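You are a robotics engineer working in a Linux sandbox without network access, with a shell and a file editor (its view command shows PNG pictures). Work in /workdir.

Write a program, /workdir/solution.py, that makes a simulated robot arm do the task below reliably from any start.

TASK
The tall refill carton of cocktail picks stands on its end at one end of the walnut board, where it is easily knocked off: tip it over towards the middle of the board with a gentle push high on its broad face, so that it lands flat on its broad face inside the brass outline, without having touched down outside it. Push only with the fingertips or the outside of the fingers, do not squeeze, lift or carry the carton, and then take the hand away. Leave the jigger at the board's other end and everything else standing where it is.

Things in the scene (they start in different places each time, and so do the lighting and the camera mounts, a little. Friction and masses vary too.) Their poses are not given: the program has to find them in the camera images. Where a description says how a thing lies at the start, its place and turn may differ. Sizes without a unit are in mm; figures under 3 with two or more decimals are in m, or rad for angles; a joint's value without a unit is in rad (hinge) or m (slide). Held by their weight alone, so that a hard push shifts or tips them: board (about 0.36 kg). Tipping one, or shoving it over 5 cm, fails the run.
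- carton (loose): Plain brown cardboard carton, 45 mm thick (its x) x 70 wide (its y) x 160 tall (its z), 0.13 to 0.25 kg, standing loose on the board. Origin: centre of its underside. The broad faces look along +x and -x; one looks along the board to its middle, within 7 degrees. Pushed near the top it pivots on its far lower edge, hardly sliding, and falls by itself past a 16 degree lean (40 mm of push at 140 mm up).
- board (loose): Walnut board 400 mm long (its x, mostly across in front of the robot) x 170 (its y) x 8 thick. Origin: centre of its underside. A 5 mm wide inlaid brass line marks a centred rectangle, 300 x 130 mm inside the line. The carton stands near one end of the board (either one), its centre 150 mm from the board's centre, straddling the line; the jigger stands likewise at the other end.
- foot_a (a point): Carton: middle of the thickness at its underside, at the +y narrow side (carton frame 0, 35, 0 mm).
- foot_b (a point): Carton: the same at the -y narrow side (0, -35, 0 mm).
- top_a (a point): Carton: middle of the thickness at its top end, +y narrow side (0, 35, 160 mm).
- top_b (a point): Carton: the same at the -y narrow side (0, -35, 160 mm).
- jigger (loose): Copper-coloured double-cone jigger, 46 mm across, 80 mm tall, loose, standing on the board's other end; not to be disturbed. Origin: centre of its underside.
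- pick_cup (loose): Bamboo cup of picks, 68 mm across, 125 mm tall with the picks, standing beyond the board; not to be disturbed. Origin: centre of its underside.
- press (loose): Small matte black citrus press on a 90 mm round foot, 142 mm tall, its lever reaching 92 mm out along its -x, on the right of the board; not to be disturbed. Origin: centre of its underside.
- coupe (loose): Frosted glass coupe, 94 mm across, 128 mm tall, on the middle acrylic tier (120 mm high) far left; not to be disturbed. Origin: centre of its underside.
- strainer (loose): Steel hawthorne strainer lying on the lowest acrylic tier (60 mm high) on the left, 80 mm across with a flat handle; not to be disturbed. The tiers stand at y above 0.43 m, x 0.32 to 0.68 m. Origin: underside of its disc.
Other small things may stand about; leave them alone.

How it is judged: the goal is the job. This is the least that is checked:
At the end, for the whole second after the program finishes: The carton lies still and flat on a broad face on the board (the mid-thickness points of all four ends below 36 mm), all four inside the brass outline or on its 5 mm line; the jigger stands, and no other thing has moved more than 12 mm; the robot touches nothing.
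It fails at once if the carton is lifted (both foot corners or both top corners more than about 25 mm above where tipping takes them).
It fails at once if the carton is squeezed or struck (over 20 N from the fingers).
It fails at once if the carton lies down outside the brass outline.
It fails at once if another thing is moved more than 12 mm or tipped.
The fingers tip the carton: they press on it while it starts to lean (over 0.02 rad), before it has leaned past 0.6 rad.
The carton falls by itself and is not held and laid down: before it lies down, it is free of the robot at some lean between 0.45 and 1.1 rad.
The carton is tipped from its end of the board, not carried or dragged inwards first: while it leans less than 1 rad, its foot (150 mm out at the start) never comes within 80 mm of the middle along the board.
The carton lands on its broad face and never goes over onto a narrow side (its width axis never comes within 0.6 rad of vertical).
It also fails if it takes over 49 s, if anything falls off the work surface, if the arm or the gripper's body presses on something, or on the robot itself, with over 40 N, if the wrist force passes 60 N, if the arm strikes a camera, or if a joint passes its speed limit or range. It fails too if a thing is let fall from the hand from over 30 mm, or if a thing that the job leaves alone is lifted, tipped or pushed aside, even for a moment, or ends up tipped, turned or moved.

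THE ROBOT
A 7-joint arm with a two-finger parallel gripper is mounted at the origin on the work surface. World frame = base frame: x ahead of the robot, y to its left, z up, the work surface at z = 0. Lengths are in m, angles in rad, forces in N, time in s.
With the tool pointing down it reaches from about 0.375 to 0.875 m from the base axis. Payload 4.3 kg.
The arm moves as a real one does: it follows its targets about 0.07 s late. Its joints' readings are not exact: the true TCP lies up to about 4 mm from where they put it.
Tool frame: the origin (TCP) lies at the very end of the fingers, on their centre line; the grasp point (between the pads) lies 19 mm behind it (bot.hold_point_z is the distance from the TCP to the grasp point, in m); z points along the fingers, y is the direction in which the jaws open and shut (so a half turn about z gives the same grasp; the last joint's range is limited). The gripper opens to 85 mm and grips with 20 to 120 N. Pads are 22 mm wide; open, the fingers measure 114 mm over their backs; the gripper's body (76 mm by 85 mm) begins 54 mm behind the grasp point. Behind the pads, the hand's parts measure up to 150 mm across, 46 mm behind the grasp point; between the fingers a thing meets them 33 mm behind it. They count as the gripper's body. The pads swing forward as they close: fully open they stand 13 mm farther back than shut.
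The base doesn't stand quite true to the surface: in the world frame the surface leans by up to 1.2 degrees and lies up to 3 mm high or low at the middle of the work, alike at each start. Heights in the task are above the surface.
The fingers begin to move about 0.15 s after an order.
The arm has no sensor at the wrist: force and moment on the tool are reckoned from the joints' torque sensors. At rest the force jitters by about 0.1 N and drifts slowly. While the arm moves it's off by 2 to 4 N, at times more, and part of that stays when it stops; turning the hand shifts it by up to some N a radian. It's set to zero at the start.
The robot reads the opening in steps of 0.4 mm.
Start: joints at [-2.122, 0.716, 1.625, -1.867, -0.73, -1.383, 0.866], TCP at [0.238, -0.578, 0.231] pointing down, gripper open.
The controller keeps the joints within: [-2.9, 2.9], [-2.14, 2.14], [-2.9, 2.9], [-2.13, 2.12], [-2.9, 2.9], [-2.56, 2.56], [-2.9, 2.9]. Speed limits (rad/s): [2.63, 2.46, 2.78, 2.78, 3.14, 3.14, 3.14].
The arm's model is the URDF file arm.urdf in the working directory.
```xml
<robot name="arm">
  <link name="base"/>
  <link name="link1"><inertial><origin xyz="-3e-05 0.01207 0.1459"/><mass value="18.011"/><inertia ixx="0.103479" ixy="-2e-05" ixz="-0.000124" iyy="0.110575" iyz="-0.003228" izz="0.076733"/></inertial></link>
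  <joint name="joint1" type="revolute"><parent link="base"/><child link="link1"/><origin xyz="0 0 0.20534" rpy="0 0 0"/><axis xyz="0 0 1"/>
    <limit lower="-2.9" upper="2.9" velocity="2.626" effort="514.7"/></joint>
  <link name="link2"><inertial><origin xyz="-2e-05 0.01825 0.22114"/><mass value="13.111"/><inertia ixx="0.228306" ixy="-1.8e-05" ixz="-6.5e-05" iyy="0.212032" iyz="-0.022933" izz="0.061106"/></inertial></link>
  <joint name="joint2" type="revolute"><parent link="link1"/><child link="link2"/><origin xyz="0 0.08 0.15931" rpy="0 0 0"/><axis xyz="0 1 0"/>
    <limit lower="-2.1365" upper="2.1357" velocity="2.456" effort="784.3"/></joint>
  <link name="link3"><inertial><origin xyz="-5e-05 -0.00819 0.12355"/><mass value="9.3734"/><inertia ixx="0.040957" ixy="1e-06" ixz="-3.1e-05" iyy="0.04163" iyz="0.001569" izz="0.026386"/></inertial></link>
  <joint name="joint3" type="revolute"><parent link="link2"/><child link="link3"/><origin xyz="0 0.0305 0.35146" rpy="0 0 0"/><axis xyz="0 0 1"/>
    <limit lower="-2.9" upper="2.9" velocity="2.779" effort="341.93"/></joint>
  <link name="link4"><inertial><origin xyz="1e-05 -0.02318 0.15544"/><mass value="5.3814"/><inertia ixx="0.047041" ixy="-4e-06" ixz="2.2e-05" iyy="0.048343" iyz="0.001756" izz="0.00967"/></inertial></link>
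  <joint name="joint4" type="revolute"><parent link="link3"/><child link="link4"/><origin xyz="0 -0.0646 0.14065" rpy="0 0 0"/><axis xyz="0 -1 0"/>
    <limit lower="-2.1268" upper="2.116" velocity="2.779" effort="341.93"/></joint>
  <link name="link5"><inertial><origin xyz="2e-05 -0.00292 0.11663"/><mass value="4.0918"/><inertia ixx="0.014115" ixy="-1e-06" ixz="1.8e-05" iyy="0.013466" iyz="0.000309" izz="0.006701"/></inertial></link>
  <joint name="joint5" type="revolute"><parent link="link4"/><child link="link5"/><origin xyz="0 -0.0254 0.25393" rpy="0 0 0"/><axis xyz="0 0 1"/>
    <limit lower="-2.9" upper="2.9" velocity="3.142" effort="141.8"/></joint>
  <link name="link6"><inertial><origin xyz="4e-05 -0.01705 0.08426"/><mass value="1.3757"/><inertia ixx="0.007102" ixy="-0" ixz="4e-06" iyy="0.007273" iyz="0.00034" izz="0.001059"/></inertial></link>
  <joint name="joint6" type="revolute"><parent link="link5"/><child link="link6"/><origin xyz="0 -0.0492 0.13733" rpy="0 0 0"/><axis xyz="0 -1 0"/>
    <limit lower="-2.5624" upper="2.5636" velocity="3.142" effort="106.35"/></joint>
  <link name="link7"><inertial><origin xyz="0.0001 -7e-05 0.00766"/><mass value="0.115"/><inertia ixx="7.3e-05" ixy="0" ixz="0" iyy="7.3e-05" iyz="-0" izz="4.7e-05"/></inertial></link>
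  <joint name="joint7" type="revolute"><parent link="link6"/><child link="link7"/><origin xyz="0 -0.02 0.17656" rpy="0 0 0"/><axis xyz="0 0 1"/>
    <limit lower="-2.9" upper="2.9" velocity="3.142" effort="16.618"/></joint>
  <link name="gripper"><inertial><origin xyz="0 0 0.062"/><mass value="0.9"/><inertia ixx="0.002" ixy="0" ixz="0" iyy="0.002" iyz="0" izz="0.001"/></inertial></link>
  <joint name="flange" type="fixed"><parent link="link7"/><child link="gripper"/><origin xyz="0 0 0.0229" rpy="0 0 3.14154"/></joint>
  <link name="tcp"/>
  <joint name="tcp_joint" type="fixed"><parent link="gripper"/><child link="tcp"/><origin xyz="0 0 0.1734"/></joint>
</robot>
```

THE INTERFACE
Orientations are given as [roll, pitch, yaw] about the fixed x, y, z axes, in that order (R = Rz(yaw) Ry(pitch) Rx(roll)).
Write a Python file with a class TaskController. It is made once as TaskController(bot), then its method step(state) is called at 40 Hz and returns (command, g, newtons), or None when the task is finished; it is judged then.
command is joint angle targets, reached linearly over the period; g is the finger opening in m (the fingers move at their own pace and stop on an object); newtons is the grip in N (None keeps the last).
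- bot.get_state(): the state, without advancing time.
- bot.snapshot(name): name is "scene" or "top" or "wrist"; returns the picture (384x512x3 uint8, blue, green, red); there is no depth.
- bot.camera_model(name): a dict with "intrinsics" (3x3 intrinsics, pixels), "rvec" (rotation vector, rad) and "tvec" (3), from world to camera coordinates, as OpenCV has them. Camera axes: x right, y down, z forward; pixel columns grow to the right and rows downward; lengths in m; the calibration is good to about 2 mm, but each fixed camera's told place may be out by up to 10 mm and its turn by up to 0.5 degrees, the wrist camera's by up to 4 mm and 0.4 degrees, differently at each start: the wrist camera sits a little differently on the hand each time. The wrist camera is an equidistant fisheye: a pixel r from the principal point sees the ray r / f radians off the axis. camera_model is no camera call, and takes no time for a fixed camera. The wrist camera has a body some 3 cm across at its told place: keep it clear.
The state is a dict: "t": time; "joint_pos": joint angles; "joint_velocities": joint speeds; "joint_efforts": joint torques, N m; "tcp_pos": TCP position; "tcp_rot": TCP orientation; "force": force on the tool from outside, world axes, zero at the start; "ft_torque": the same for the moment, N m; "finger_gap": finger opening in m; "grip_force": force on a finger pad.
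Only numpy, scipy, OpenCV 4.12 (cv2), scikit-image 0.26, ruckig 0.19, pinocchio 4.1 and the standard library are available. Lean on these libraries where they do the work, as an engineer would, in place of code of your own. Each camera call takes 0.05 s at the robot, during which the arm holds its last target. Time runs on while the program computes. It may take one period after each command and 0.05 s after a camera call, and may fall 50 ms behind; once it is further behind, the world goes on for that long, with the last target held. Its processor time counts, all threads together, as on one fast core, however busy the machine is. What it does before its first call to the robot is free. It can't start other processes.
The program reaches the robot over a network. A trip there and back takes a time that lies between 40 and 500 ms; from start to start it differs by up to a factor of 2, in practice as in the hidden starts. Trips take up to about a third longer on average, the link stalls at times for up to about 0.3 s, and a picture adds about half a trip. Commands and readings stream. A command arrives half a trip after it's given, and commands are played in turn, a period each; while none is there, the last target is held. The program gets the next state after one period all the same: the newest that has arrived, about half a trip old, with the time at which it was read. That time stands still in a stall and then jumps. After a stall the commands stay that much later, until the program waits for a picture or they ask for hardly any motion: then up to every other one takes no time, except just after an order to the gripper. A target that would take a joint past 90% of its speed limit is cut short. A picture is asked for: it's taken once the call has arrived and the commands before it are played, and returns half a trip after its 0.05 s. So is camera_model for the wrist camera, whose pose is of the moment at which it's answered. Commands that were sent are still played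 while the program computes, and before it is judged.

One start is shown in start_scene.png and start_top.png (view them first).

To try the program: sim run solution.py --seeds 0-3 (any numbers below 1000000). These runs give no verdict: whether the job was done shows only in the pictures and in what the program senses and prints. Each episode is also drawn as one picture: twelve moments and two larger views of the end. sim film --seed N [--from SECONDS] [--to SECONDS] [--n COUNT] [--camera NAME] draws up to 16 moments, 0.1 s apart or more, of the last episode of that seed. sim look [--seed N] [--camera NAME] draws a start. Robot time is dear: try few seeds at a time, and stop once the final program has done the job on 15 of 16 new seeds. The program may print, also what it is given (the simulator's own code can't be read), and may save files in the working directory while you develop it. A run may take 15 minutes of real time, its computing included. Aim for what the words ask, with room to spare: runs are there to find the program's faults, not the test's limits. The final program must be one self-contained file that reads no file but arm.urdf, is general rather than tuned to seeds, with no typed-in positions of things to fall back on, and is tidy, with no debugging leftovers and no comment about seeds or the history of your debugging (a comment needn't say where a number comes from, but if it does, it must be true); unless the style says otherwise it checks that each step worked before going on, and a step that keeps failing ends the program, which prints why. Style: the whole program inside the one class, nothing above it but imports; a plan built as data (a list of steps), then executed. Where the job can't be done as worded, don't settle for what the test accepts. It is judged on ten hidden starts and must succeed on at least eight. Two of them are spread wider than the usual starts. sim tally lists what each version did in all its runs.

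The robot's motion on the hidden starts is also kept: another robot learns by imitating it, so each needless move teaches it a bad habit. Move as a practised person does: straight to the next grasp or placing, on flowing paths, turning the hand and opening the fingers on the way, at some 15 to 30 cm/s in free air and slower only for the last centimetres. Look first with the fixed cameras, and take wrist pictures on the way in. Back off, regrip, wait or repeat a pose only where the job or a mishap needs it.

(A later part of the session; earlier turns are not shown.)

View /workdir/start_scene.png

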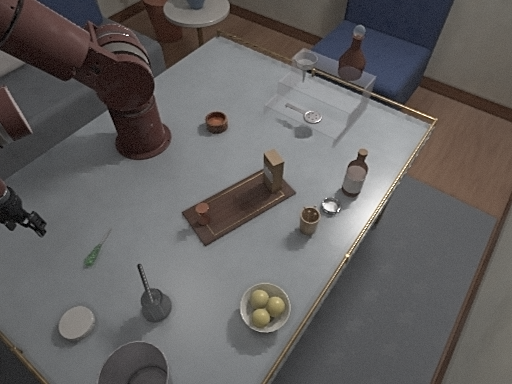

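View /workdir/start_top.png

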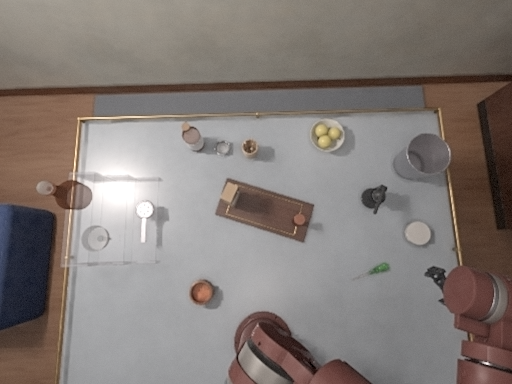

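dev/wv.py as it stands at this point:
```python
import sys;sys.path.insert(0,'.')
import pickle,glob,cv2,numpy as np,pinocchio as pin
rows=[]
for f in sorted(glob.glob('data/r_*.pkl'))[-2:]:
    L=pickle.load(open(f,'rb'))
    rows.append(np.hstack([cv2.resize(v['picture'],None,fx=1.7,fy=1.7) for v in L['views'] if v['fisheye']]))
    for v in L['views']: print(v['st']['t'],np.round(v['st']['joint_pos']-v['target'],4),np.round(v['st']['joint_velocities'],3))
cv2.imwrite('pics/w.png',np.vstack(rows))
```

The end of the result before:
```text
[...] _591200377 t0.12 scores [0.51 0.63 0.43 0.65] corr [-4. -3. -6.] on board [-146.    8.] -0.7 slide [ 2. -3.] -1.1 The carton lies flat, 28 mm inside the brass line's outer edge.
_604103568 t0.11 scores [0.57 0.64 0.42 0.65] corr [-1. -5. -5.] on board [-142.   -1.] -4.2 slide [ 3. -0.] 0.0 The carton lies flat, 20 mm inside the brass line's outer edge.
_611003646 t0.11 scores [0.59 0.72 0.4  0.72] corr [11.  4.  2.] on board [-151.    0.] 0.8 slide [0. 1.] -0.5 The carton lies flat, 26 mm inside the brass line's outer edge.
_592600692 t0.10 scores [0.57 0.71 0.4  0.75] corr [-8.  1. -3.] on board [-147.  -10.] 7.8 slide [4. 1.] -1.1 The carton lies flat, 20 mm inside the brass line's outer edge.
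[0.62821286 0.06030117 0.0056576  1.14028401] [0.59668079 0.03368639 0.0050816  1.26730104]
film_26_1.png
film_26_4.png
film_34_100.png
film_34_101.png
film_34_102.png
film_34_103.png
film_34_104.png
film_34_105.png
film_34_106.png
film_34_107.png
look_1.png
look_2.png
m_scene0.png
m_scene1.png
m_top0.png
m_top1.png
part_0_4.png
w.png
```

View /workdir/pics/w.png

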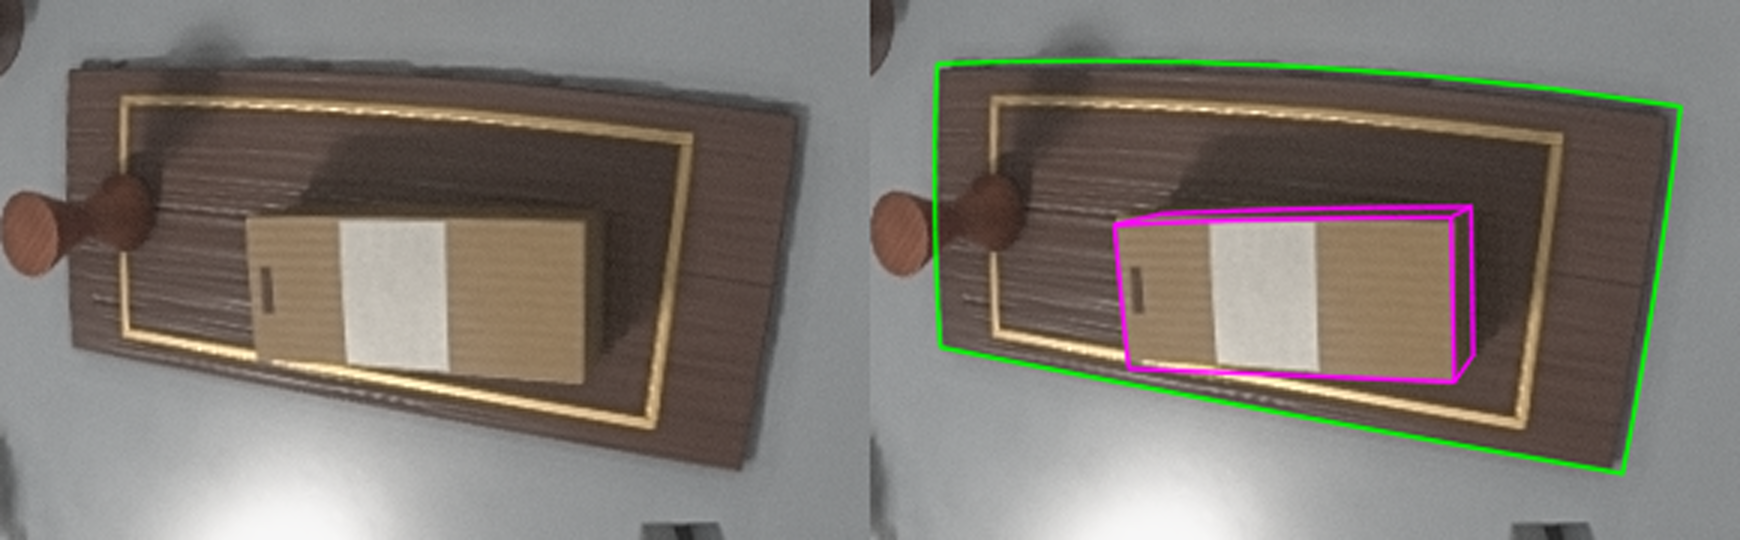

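```bash
cd /workdir; python - <<'E'
import pickle,glob,numpy as np
for f in sorted(glob.glob('data/r_*.pkl'))[-8:]:
    L=pickle.load(open(f,'rb'));W=[v for v in L['views'] if v['fisheye']]
    z=np.array([s['tcp_pos'][2] for s in L['states']])
    print('min z over carton foot %.3f'%(z.min()-W[1]['carton'][2]),'joint vel at pics',[round(float(abs(v['st']['joint_velocities']).max()),3) for v in W],'err',[round(float(abs(v['st']['joint_pos']-v['target']).max()),4) for v in W])
E
cat solution.py > dev/short.py; cat >> dev/short.py <<'E'

_T = TaskController
class TaskController(_T):
    n = 0
    def _stroke(self, path, speed, end_speed=0.0):
        self.n += 1
        if self.n == 2: path = [(-0.005, 0.0), (0.012, 0.003)]
        if self.n == 3: path = [(-0.01, 0.035), (-0.010, 0.120)]
        return super()._stroke(path, speed, end_speed)
E
sim run dev/short.py --seeds 108
```

```bash
cd /workdir; cat solution.py; awk 'length>110' solution.py
```

```text
min z over carton foot 0.133 joint vel at pics [0.006, 0.007] err [0.0022, 0.0018]
min z over carton foot 0.137 joint vel at pics [0.009, 0.005] err [0.0022, 0.0023]
min z over carton foot 0.136 joint vel at pics [0.011, 0.01] err [0.0021, 0.0019]
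min z over carton foot 0.135 joint vel at pics [0.005, 0.002] err [0.0019, 0.0009]
min z over carton foot 0.136 joint vel at pics [0.007, 0.007] err [0.0022, 0.0024]
min z over carton foot 0.135 joint vel at pics [0.006, 0.003] err [0.0027, 0.0017]
min z over carton foot 0.135 joint vel at pics [0.005, 0.004] err [0.0023, 0.001]
min z over carton foot 0.137 joint vel at pics [0.008, 0.006] err [0.0044, 0.002]
seed 108: ran (14.4 s, 0.07 s of it while the program computed)
  peaks (forces smoothed over 0.04 s; joint_speed as a share of its limit): {'wrist_N': 1.08, 'joint_speed': 0.38}
  printed:
    Step 'check fall' failed: the carton is still standing.
    The carton lies flat, 23 mm inside the brass line's outer edge.
    Done.
seed 108 drawn, picture: /workdir/pics/film_35_108.png
1 run
```

```text
import itertools

import cv2
import numpy as np
import pinocchio as pin
from ruckig import InputParameter, Ruckig, Trajectory
from scipy.integrate import cumulative_trapezoid
from scipy.interpolate import BPoly, CubicSpline
from scipy.spatial.transform import Rotation, Slerp


class TaskController:
    """Tips the carton into the board's brass outline with the tips of the shut fingers.

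    The pose of a thing is (x, y, z, yaw) of the centre of its underside. The carton's x axis is
    taken to point the way it is to fall. Lengths are in m, angles in rad.
    """

    class Failure(Exception):
        """A step did not work."""

    PERIOD = 0.025
    UP = np.array([0.0, 0.0, 1.0])

    # The things.
    BOARD = np.array([0.400, 0.170, 0.008])
    OUTLINE = np.array([0.310, 0.140])      # over the outside of the brass line
    STANDING = np.array([0.045, 0.070, 0.160])
    LYING = STANDING[::-1]
    CARTON_OUT = 0.150                      # from the board's centre to the standing carton's

    # The hand.
    PUSH_HEIGHT = 0.138                     # of the fingertips, up the carton's face
    FINGER_SLOPE = 0.25                     # tangent of the tilt that makes the fingertips lead
    WRIST_TO_TCP = 0.373
    WRIST_RADII = (0.51, 0.78)              # from the base axis: the elbow neither folded nor straight
    GRIP = 20.0
    BUMP_FORCE = 20.0
    JOINT_SPEED = 1.6
    ACCELERATION, JERK = 0.6, 3.0

    # What counts as seen.
    BOARD_MATCH = 0.45
    EDGE_MATCH = 0.40
    CAMERAS_AGREE = (0.045, 0.045, 0.045, 0.1)  # two poses this close are of the same board

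    TRIES = 3

    def __init__(self, bot):
        self.bot = bot
        self.model = pin.buildModelFromUrdf("arm.urdf")
        self.data = self.model.createData()
        self.tcp = self.model.getFrameId("tcp")
        self.state = bot.get_state()
        self.target = np.array(self.state["joint_pos"], float)
        self.speed = 0.0
        self.wrist_camera = self.mount = self.board = self.carton = self.fallen = None
        self.commands = self._execute(self._build_plan())

    def step(self, state):
        self.state = state
        target = next(self.commands, None)
        return None if target is None else (target, 0.0, self.GRIP)

    # ---------------------------------------------------------------- the plan

    def _build_plan(self):
        """The steps. A path is a Bezier curve's control points, each (ahead, above) the spot to be
        pushed. A step that fails is followed by the one named in "retry", if it has one."""
        return [
            {"name": "survey", "do": self._survey, "retry": "survey"},
            {"name": "reach", "do": self._reach, "with": {"spot": (-0.050, 0.068), "speed": 0.28}},
            {"name": "sight", "do": self._sight, "retry": "sight"},
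            {"name": "lower", "do": self._stroke,
             "with": {"path": [(-0.050, 0.030), (-0.042, 0.002), (-0.020, 0.0)],
                      "speed": 0.11, "end_speed": 0.06}},
            {"name": "push", "do": self._stroke,
             "with": {"path": [(0.0, 0.0), (0.020, 0.006), (0.052, 0.006)], "speed": 0.06}},
            {"name": "withdraw", "do": self._stroke,
             "with": {"path": [(0.020, 0.035), (-0.010, 0.120)], "speed": 0.20}},
            {"name": "check fall", "do": self._check_fall, "retry": "reach"},
            {"name": "check landing", "do": self._check_landing},
        ]

    def _execute(self, plan):
        """Runs the steps, yielding the joint targets of those that move."""
        names = [step["name"] for step in plan]
        failures = dict.fromkeys(names, 0)
        index = 0
        while index < len(plan):
            step = plan[index]
            try:
                yield from step["do"](**step.get("with", {})) or ()
                index += 1
            except self.Failure as failure:
                failures[step["name"]] += 1
                print(f"Step '{step['name']}' failed: {failure}.")
                if "retry" not in step or failures[step["name"]] == self.TRIES:
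                    print("Giving up.")
                    return
                index = names.index(step["retry"])
        print("Done.")

    # ---------------------------------------------------------------- the steps

    def _survey(self):
        """Finds the board, and the carton at one of its ends, with the fixed cameras."""
        self.wrist_camera = self.bot.camera_model("wrist")
        self.mount = self._extrinsics(self.wrist_camera) * self._read_hand()
        sightings = []
        for name in ("top", "scene"):
            camera = self.bot.camera_model(name)
            view = self._view(self.bot.snapshot(name), camera, self._extrinsics(camera), fisheye=False)
            sightings.append((view, *self._find_board(view)))
        _, clearest, match = max(sightings, key=lambda sighting: sighting[2])
        if match < self.BOARD_MATCH:
            raise self.Failure("the board is not to be seen")
        agreeing = [(view, board) for view, board, _ in sightings
                    if (np.abs(board - clearest) < self.CAMERAS_AGREE).all()]
        fits = [[self._fit_carton_at_end(view, board, end) for view, board in agreeing] for end in (0, 1)]
        poses, scores = zip(*max(fits, key=lambda end: sum(score for _, score in end)))
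        if max(scores) < self.EDGE_MATCH:
            raise self.Failure("no carton stands at either end of the board")
        self.board = np.mean([board for _, board in agreeing], axis=0)
        self.carton = np.average(poses, axis=0, weights=scores)

    def _sight(self):
        """Measures the carton's pose from close by, with the wrist camera."""
        view = self._wrist_view()
        carton, score = self._fit_box(view, self.carton, self.STANDING, (0.024, 0.024, 0.004, 0.08))
        if score < self.EDGE_MATCH:
            raise self.Failure("the carton is not where the fixed cameras put it")
        self.carton = carton

    def _reach(self, spot, speed):
        """Takes the fingertips to a spot: straight, or bowed as little as the elbow needs to pass the base."""
        start, end = self._tcp_pose(self.target).translation, self._spots([spot])[0]
        middle = (start + end) / 2
        outwards = np.append(middle[:2], 0.0) / np.linalg.norm(middle[:2])
        for bow in np.arange(0.0, 0.7, 0.05):
            route = self._route([middle + bow * outwards, end])
            if route is not None:
                break
        yield from self._follow(route, speed, 0.0)

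    def _stroke(self, path, speed, end_speed=0.0):
        """Takes the fingertips along a curve at the carton."""
        yield from self._follow(self._route(self._spots(path)), speed, end_speed)

    def _check_fall(self):
        """Looks whether the carton has gone over, and where it lies if so."""
        view = self._wrist_view()
        middle = self._place(self.carton, np.array([[(self.STANDING[0] + self.LYING[0]) / 2, 0.0, 0.0]]))[0]
        lying, lying_score = self._fit_box(view, np.append(middle, self.carton[3]), self.LYING,
                                           (0.024, 0.012, 0.004, 0.10))
        standing, standing_score = self._fit_box(view, self.carton, self.STANDING, (0.024, 0.016, 0.0, 0.12))
        if standing_score > max(lying_score, self.EDGE_MATCH):
            self.carton = standing
            raise self.Failure("the carton is still standing")
        self.fallen = lying if lying_score > self.EDGE_MATCH else None
        self.board = self._fit_box(view, self.board, self.BOARD, (0.020, 0.020, 0.008, 0.03))[0]

    def _check_landing(self):
        """Checks that all four corners of the fallen carton are within the brass outline."""
        if self.fallen is None:
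            raise self.Failure("the carton is not seen lying where it should have fallen")
        corners = self.LYING * [(x, y, 0.5) for x in (-0.5, 0.5) for y in (-0.5, 0.5)]
        corners = self._unplace(self.board, self._place(self.fallen, corners))
        margin = (self.OUTLINE / 2 - np.abs(corners[:, :2])).min()
        if margin < 0:
            raise self.Failure(f"the carton lies {-1000 * margin:.0f} mm over the outline")
        print(f"The carton lies flat, {1000 * margin:.0f} mm inside the brass line's outer edge.")

    # ---------------------------------------------------------------- moving

    def _tcp_pose(self, joints):
        pin.framesForwardKinematics(self.model, self.data, joints)
        return self.data.oMf[self.tcp].copy()

    def _read_hand(self):
        return self._tcp_pose(np.array(self.bot.get_state()["joint_pos"], float))

    def _hand_rotation(self, tip):
        """The hand's turn for pushing at `tip`: a finger's back to the carton, the camera on the side
        away from the base, and the wrist leant out or in where the tip is very near or far."""
        ahead = np.array([np.cos(self.carton[3]), np.sin(self.carton[3]), 0.0])
        fingers = self.FINGER_SLOPE * ahead - self.UP
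        wrist = (tip - self.WRIST_TO_TCP * fingers / np.linalg.norm(fingers)) * [1, 1, 0]
        radius = np.linalg.norm(wrist)
        fingers -= wrist / radius * (np.clip(radius, *self.WRIST_RADII) - radius) / self.WRIST_TO_TCP
        fingers /= np.linalg.norm(fingers)
        side = np.cross(ahead, fingers)
        side *= np.sign(side[0]) / np.linalg.norm(side)
        return np.column_stack([side, np.cross(fingers, side), fingers])

    def _spots(self, offsets):
        """World positions of points given as (ahead, above) the spot to be pushed."""
        return self._place(self.carton, np.array(
            [(ahead - self.STANDING[0] / 2, 0.0, self.PUSH_HEIGHT + above) for ahead, above in offsets]))

    def _route(self, points):
        """Joint angles against distance along the Bezier curve from the present target over `points`,
        with the hand turning and the elbow rising on the way. None if the arm cannot follow it."""
        start = self._tcp_pose(self.target)
        curve = BPoly(np.vstack([start.translation, points])[:, None], [0, 1])
        knots = np.linspace(0, 1, 25)
        distance = cumulative_trapezoid(np.linalg.norm(curve(knots, 1), axis=1), knots, initial=0)
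        progress = distance / distance[-1]
        turn = Slerp([0, 1], Rotation.from_matrix([start.rotation, self._hand_rotation(points[-1])]))
        swivels = self.target[2] * (1 - progress) ** 1.5
        joints = [self.target]
        for rotation, position, swivel in zip(turn(progress[1:]).as_matrix(), curve(knots[1:]), swivels[1:]):
            joints.append(self._solve(pin.SE3(rotation, position), swivel, joints[-1]))
            if joints[-1] is None:
                return None
        return CubicSpline(distance, joints)

    def _follow(self, route, speed, end_speed):
        """Yields the joint targets along a route, and stops if the hand runs into something."""
        if route is None:
            raise self.Failure("the path is out of the arm's reach")
        speed = min(speed, self.JOINT_SPEED / np.abs(route(route.x, 1)).max())
        force = np.array(self.state["force"])
        for self.target in route(self._timing(route.x[-1], speed, end_speed)):
            yield self.target
            if np.linalg.norm(self.state["force"] - force) > self.BUMP_FORCE:
                raise self.Failure("the hand ran into something")
        self.speed = end_speed

    def _timing(self, length, speed, end_speed):
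        """Distance along a path at the end of each period, on a jerk-limited profile."""
        ask = InputParameter(1)
        ask.current_position, ask.current_velocity = [0.0], [self.speed]
        ask.target_position, ask.target_velocity = [length], [end_speed]
        ask.max_velocity, ask.max_acceleration, ask.max_jerk = [speed], [self.ACCELERATION], [self.JERK]
        profile = Trajectory(1)
        Ruckig(1).calculate(ask, profile)
        times = np.linspace(0, profile.duration, int(np.ceil(profile.duration / self.PERIOD)) + 1)
        return np.array([profile.at_time(time)[0][0] for time in times[1:]])

    def _solve(self, goal, swivel, joints):
        """The joint angles near `joints`, with joint 3 at `swivel`, that put the TCP at `goal`, or None."""
        joints, free = joints.copy(), np.arange(7) != 2
        joints[2] = swivel
        for _ in range(20):
            error = pin.log6(self._tcp_pose(joints).actInv(goal)).vector
            if np.linalg.norm(error) < 1e-5:
                return joints if (np.abs(joints) < self.model.upperPositionLimit - 0.06).all() else None
            jacobian = pin.computeFrameJacobian(self.model, self.data, joints, self.tcp)
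            joints[free] += np.linalg.lstsq(jacobian[:, free], error, rcond=1e-3)[0]
        return None

    # ---------------------------------------------------------------- seeing

    @staticmethod
    def _extrinsics(camera):
        return pin.SE3(cv2.Rodrigues(np.array(camera["rvec"], float))[0], np.array(camera["tvec"], float))

    @staticmethod
    def _view(picture, camera, from_world, fisheye):
        """A picture with its geometry. In logarithms, a step in colour is alike in light and shade."""
        return {"image": np.log(picture.astype(np.float32) + 10.0), "from_world": from_world,
                "intrinsics": np.array(camera["intrinsics"], float), "fisheye": fisheye}

    def _wrist_view(self):
        """A wrist picture, placed by the joint readings, which must show that the arm has arrived."""
        picture = self.bot.snapshot("wrist")
        hand = self._read_hand()
        if np.linalg.norm(hand.translation - self._tcp_pose(self.target).translation) > 0.012:
            raise self.Failure("the arm has not reached its target")
        return self._view(picture, self.wrist_camera, self.mount * hand.inverse(), fisheye=True)

    @staticmethod
    def _project(view, points):
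        """Pixels of world points, for an array of any shape."""
        seen = points.reshape(-1, 3) @ view["from_world"].rotation.T + view["from_world"].translation
        rays = (seen[:, :2] / np.maximum(seen[:, 2:], 1e-3))[None]
        if view["fisheye"]:
            pixels = cv2.fisheye.distortPoints(rays, view["intrinsics"], np.zeros(4))
        else:
            pixels = cv2.transform(rays, view["intrinsics"][:2])
        return pixels.reshape(*points.shape[:-1], 2).astype(np.float32)

    def _place(self, poses, points):
        """World positions of a thing's own points, for one pose or for each of several."""
        turns = Rotation.from_rotvec(poses[..., 3:] * self.UP).as_matrix()
        return points @ np.swapaxes(turns, -1, -2) + poses[..., None, :3]

    def _unplace(self, pose, points):
        """World points in a thing's own frame."""
        return Rotation.from_rotvec(-pose[3] * self.UP).apply(points - pose[:3])

    def _find_board(self, view):
        """Pose of the best board-sized brown patch on the grey surface, and how well it matches."""
        cell, half = 0.005, 48
        xs, ys = np.arange(0.05, 1.1, cell), np.arange(-0.65, 0.7, cell)
        grid = np.stack(np.meshgrid(xs, ys, self.BOARD[2]), axis=-1)[:, :, 0]
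        plan = cv2.remap(view["image"], self._project(view, grid), None, cv2.INTER_LINEAR)
        warmth = plan[..., 2] - plan[..., 0]
        brown = np.clip((warmth - np.median(warmth)) / 0.15, 0, 1)
        matches = []
        for degrees in range(0, 180, 5):
            inner, outer = np.zeros((2, 2 * half + 1, 2 * half + 1), np.float32)
            for mask, size in ((inner, self.BOARD[:2]), (outer, self.BOARD[:2] + 0.04)):
                corners = cv2.boxPoints(((half, half), tuple(size / cell), degrees))
                cv2.fillConvexPoly(mask, np.rint(corners).astype(np.int32), 1.0)
            rim = outer - inner
            match = cv2.matchTemplate(brown, inner / inner.sum() - rim / rim.sum(), cv2.TM_CCORR)
            _, score, _, (column, row) = cv2.minMaxLoc(match)
            matches.append((score, xs[column + half], ys[row + half], 0.0, np.radians(degrees)))
        score, *pose = max(matches)
        return self._fit_box(view, np.array(pose), self.BOARD, (0.012, 0.012, 0.0, 0.06))[0], score

    def _fit_carton_at_end(self, view, board, end):
        """Best fit of a standing carton at the board's -x end (0) or +x end (1)."""
        foot = self._place(board, np.array([[self.CARTON_OUT * (2 * end - 1), 0.0, self.BOARD[2]]]))[0]
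        return self._fit_box(view, np.append(foot, board[3] + end * np.pi), self.STANDING,
                             (0.008, 0.024, 0.0, 0.15))

    def _fit_box(self, view, pose, size, reach):
        """Pose of a box within about `reach` (its own x, y, z, yaw) of a guess, and how well it fits.
        A grid of poses is searched, and then ever finer grids around the best one."""
        marks = self._project(view, self._place(pose, np.array([[0, 0, size[2]], [0, 0.01, size[2]]])))
        pixel = 0.01 / np.linalg.norm(marks[1] - marks[0])
        spacing = np.array([0.004, 0.004, 0.004, 0.006 / max(size[:2])])
        counts = np.ceil(reach / spacing).astype(int)
        for _ in range(5):
            gap = max(1.0, 0.6 * spacing[0] / pixel)
            image = cv2.GaussianBlur(view["image"], None, 0.6 * gap)
            steps = spacing * list(itertools.product(*(range(-n, n + 1) for n in counts)))
            poses = np.column_stack([self._place(pose, steps[:, :3]), pose[3] + steps[:, 3]])
            scores = self._edge_scores(view, image, self._visible_edges(view, pose, size), poses, gap)
            pose = poses[scores.argmax()]
            spacing, counts = 0.6 * spacing, np.minimum(counts, 1)
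        return pose, scores.max()

    def _visible_edges(self, view, pose, size):
        """The edges of a box that the camera can see, as pairs of ends in the box's frame."""
        low, high = size * [-0.5, -0.5, 0.0], size * [0.5, 0.5, 1.0]
        eye = self._unplace(pose, view["from_world"].inverse().translation)
        edges = []
        for one, other in itertools.combinations(itertools.product(*zip(low, high)), 2):
            on_face = np.equal(one, other)
            facing = np.where(np.equal(one, high), eye > high, eye < low)
            if on_face.sum() == 2 and (on_face & facing).any():
                edges.append((one, other))
        return np.array(edges)

    def _edge_scores(self, view, image, edges, poses, gap):
        """For each pose, from 0 to 1: how clearly the colour steps across the edges drawn there,
        between `gap` pixels to one side and to the other."""
        along = np.linspace(0.08, 0.92, 10)[:, None]
        points = edges[:, :1] + along * (edges[:, 1:] - edges[:, :1])
        pixels = self._project(view, self._place(poses, points.reshape(-1, 3)))
        pixels = pixels.reshape(len(poses), len(edges), len(along), 2)
        chords = pixels[:, :, -1] - pixels[:, :, 0]
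        lengths = np.linalg.norm(chords, axis=-1) + 1e-6
        across = (chords[..., ::-1] * np.float32([gap, -gap]) / lengths[..., None])[:, :, None]
        one, other = (cv2.remap(image, side.reshape(len(poses), -1, 2), None, cv2.INTER_LINEAR,
                                borderMode=cv2.BORDER_REPLICATE)
                      for side in (pixels + across, pixels - across))
        halves = (one - other).reshape(len(poses), len(edges), 2, -1, 3).mean(axis=3)
        contrast = np.linalg.norm(halves, axis=-1)
        return np.average((contrast / (contrast + 0.25)).mean(axis=2), axis=1, weights=lengths)
        """Takes the fingertips to a spot: straight, or bowed as little as the elbow needs to pass the base."""
```

```bash
cd /workdir; python - <<'E'
s=open('solution.py').read()
s=s.replace('"""Takes the fingertips to a spot: straight, or bowed as little as the elbow needs to pass the base."""','"""Takes the fingertips to a spot: straight, or bowed as little as it takes to pass the base."""')
s=s.replace("        swivels = self.target[2] * (1 - progress) ** 1.5\n","        # Joint 3 goes to zero early on, since the arm reaches nearest the base with its elbow up.\n        swivels = self.target[2] * (1 - progress) ** 1.5\n")
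s=s.replace("    GRIP = 20.0\n    BUMP_FORCE = 20.0\n    JOINT_SPEED = 1.6\n    ACCELERATION, JERK = 0.6, 3.0\n","    GRIP = 20.0                             # N\n    BUMP_FORCE = 20.0                       # N\n    JOINT_SPEED = 1.6                       # rad/s\n    ACCELERATION, JERK = 0.6, 3.0           # along a path\n")
open('solution.py','w').write(s)
E
sim run solution.py --seeds 2000-2015 | grep -v "drawn\|printed" | sed 's/peaks (.*limit)://'; python - <<'E'
import glob,cv2,numpy as np
fs=sorted(glob.glob('pics/film_*_20[01][0-9].png'),key=lambda f:f[-8:]);print(len(fs))
t=[]
for f in fs:
    im=cv2.imread(f)[675:,:600][60:330,60:540].copy();cv2.putText(im,f[-8:-4],(5,20),0,.7,(0,0,255),2);t.append(im)
cv2.imwrite('pics/w.png',np.vstack([np.hstack(t[i:i+4]) for i in range(0,16,4)]))
E
```

View /workdir/pics/w.png

```text
seed 2000: ran (8.47 s, 0.08 s of it while the program computed)
   {'wrist_N': 1.09, 'joint_speed': 0.5}
    The carton lies flat, 31 mm inside the brass line's outer edge.
    Done.
seed 2001: ran (9.92 s, 0.13 s of it while the program computed)
   {'wrist_N': 2.38, 'joint_speed': 0.5}
    The carton lies flat, 25 mm inside the brass line's outer edge.
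    Done.
seed 2002: ran (11.02 s, 0.08 s of it while the program computed)
   {'wrist_N': 1.83, 'joint_speed': 0.38}
    The carton lies flat, 21 mm inside the brass line's outer edge.
    Done.
seed 2003: ran (9.2 s, 0.07 s of it while the program computed)
   {'wrist_N': 0.86, 'joint_speed': 0.4}
    The carton lies flat, 22 mm inside the brass line's outer edge.
    Done.
seed 2004: ran (10.16 s, 0.08 s of it while the program computed)
   {'wrist_N': 2.46, 'joint_speed': 0.42}
    The carton lies flat, 34 mm inside the brass line's outer edge.
    Done.
seed 2005: ran (9.2 s, 0.07 s of it while the program computed)
   {'wrist_N': 0.94, 'joint_speed': 0.44}
    The carton lies flat, 26 mm inside the brass line's outer edge.
    Done.
seed 2006: ran (8.92 s, 0.06 s of it while the program computed)
   {'wrist_N': 1.22, 'joint_speed': 0.44}
    The carton lies flat, 29 mm inside the brass line's outer edge.
    Done.
seed 2007: ran (8.4 s, 0.07 s of it while the program computed)
   {'wrist_N': 1.07, 'joint_speed': 0.53}
    The carton lies flat, 19 mm inside the brass line's outer edge.
    Done.
seed 2008: ran (10.79 s, 0.13 s of it while the program computed)
   {'wrist_N': 0.91, 'joint_speed': 0.41}
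    The carton lies flat, 18 mm inside the brass line's outer edge.
    Done.
seed 2009: ran (10.89 s, 0.08 s of it while the program computed)
   {'wrist_N': 2.55, 'joint_speed': 0.38}
    The carton lies flat, 23 mm inside the brass line's outer edge.
    Done.
seed 2010: ran (9.02 s, 0.13 s of it while the program computed)
   {'wrist_N': 2.65, 'joint_speed': 0.51}
    The carton lies flat, 19 mm inside the brass line's outer edge.
    Done.
seed 2011: ran (8.22 s, 0.07 s of it while the program computed)
   {'wrist_N': 1.08, 'joint_speed': 0.55}
    The carton lies flat, 14 mm inside the brass line's outer edge.
    Done.
seed 2012: ran (10.21 s, 0.08 s of it while the program computed)
   {'wrist_N': 1.0, 'joint_speed': 0.42}
    The carton lies flat, 28 mm inside the brass line's outer edge.
    Done.
seed 2013: ran (9.87 s, 0.13 s of it while the program computed)
   {'wrist_N': 0.9, 'joint_speed': 0.4}
    The carton lies flat, 14 mm inside the brass line's outer edge.
    Done.
seed 2014: ran (9.01 s, 0.07 s of it while the program computed)
   {'wrist_N': 1.9, 'joint_speed': 0.44}
    The carton lies flat, 16 mm inside the brass line's outer edge.
    Done.
seed 2015: ran (8.98 s, 0.07 s of it while the program computed)
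   {'wrist_N': 0.82, 'joint_speed': 0.5}
    The carton lies flat, 23 mm inside the brass line's outer edge.
    Done.
16 run
16
```

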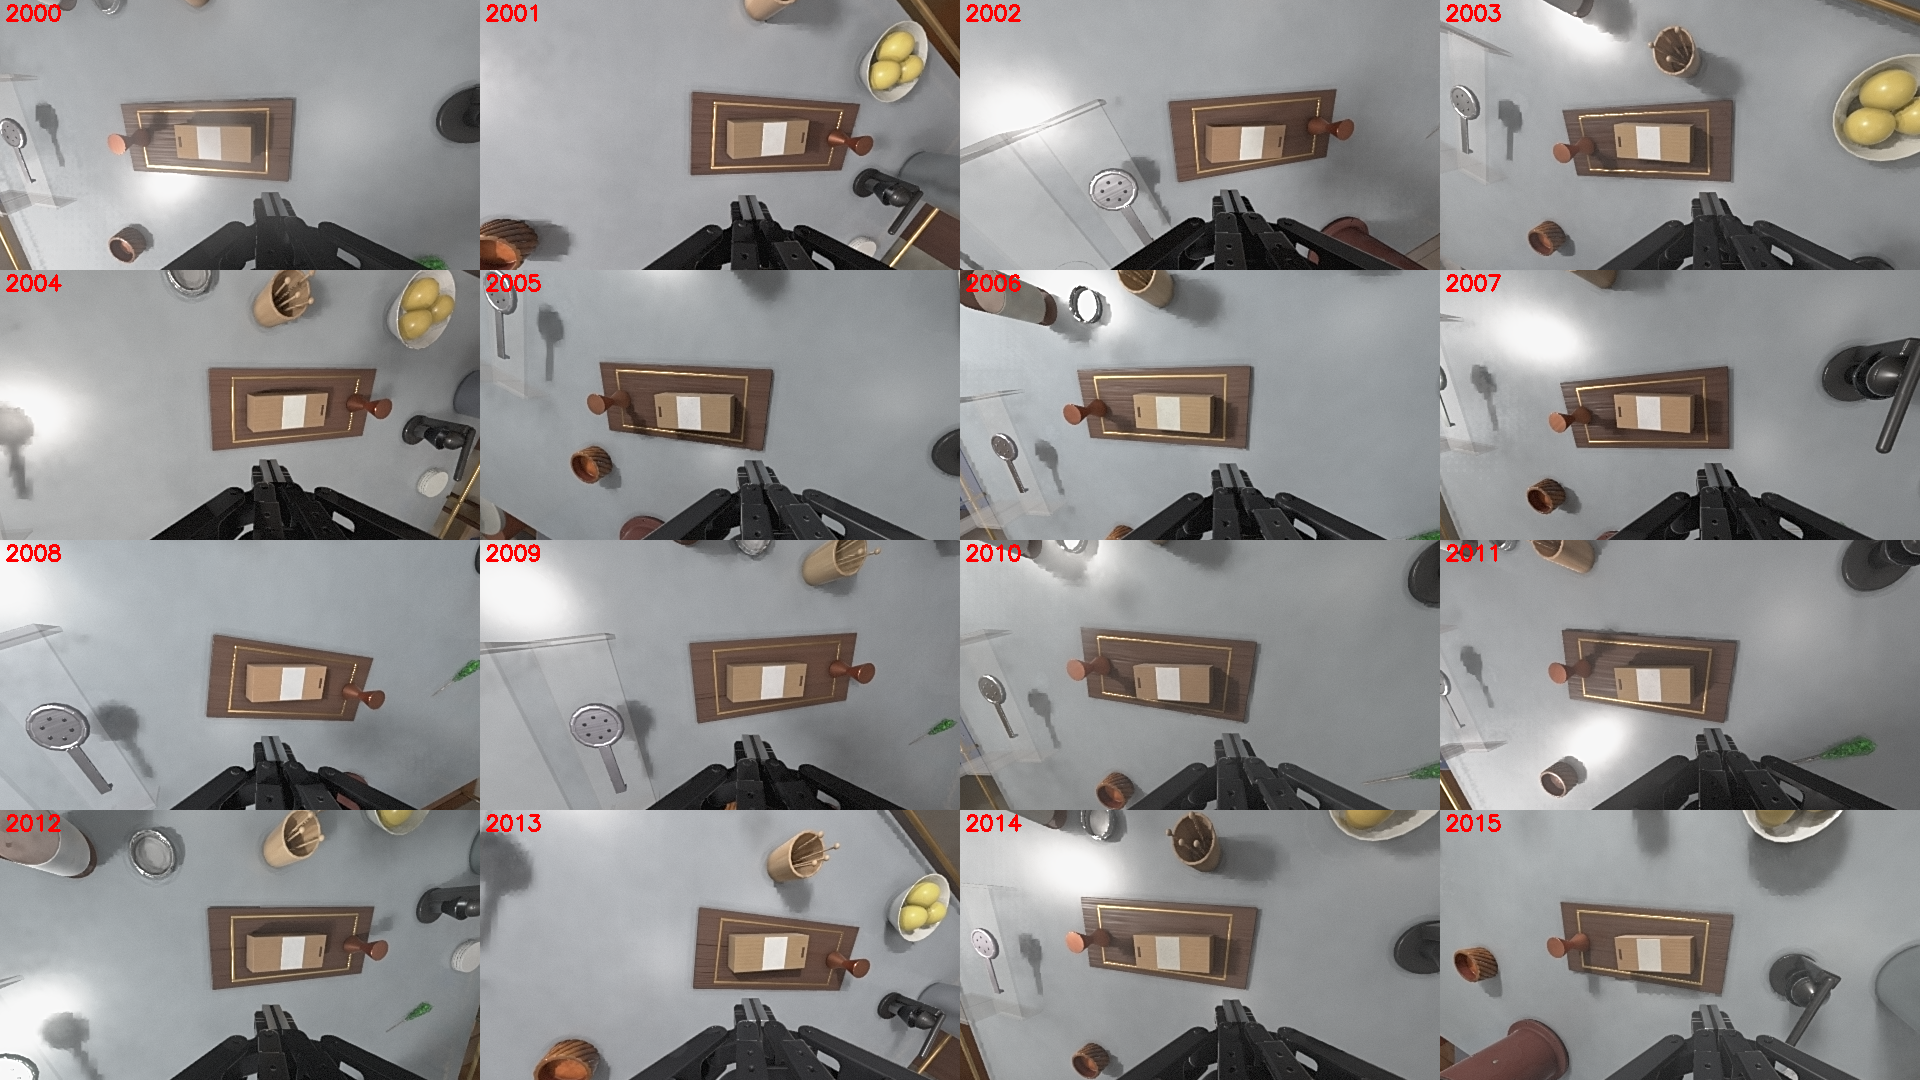

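```bash
cd /workdir; python - <<'E'
import glob,cv2,numpy as np
fs=sorted(glob.glob('pics/film_*_20[01][0-9].png'),key=lambda f:f[-8:])
t=[]
for f in fs:
    im=cv2.imread(f);a,b=im[:225,:300],im[450:675,900:1200]
    g=lambda x:cv2.cvtColor(x,cv2.COLOR_BGR2GRAY)
    t.append(cv2.resize(np.dstack([g(b),g(b),g(a)])[15:225,40:280],None,fx=2,fy=2,interpolation=cv2.INTER_CUBIC))
cv2.imwrite('pics/w.png',np.vstack([np.hstack(t[i:i+4]) for i in range(0,16,4)]))
E
sim tally | tail -12
```

View /workdir/pics/w.png

```text
version 1, dev/probe.py: 2 runs, on seeds 0-1; peak wrist force 0 N, highest fall 0 mm, largest shift of a thing to be left alone 0 mm
version 2, dev/probe.py: 22 runs, on seeds 2-23; peak wrist force 0 N, highest fall 0 mm, largest shift of a thing to be left alone 0 mm
version 3, dev/logged.py: 2 runs, on seeds 1,4; peak wrist force 3 N, highest fall 0 mm, largest shift of a thing to be left alone 1 mm
version 4, dev/logged.py: 8 runs, on seeds 100-107; peak wrist force 2 N, highest fall 0 mm, largest shift of a thing to be left alone 2 mm
version 5, dev/short.py: 1 runs, on seeds 108; peak wrist force 1 N, highest fall 0 mm, largest shift of a thing to be left alone 1 mm
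version 6, solution.py as it stands: 16 runs, on seeds 2000-2015; peak wrist force 3 N, highest fall 0 mm, largest shift of a thing to be left alone 1 mm
```

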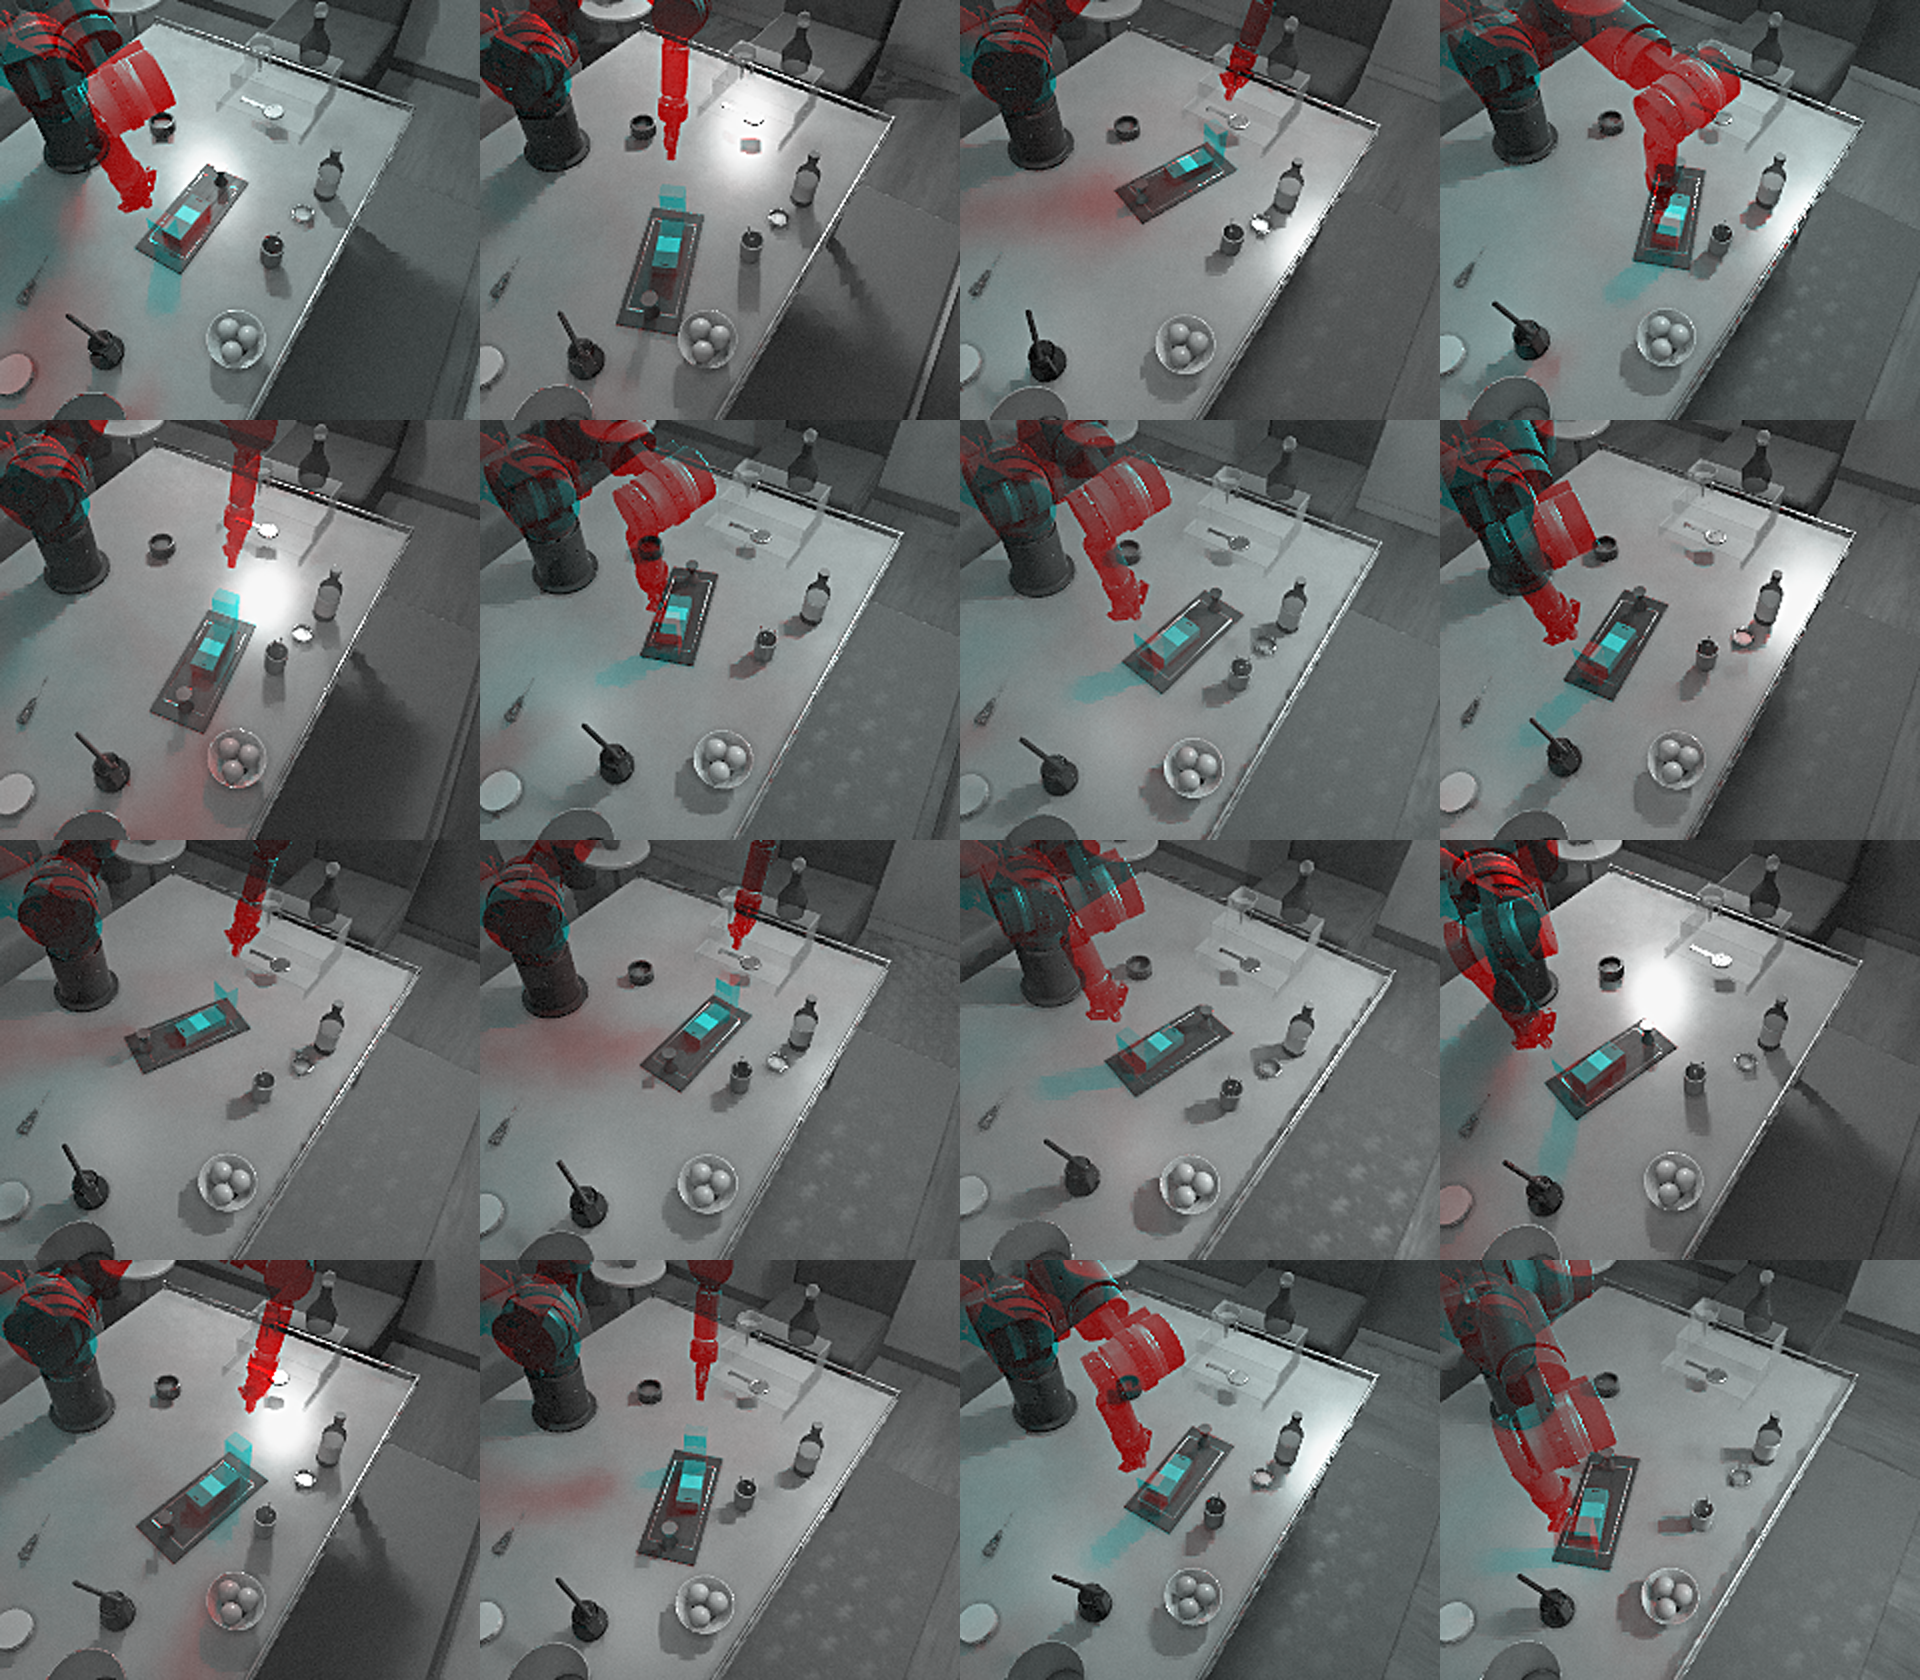

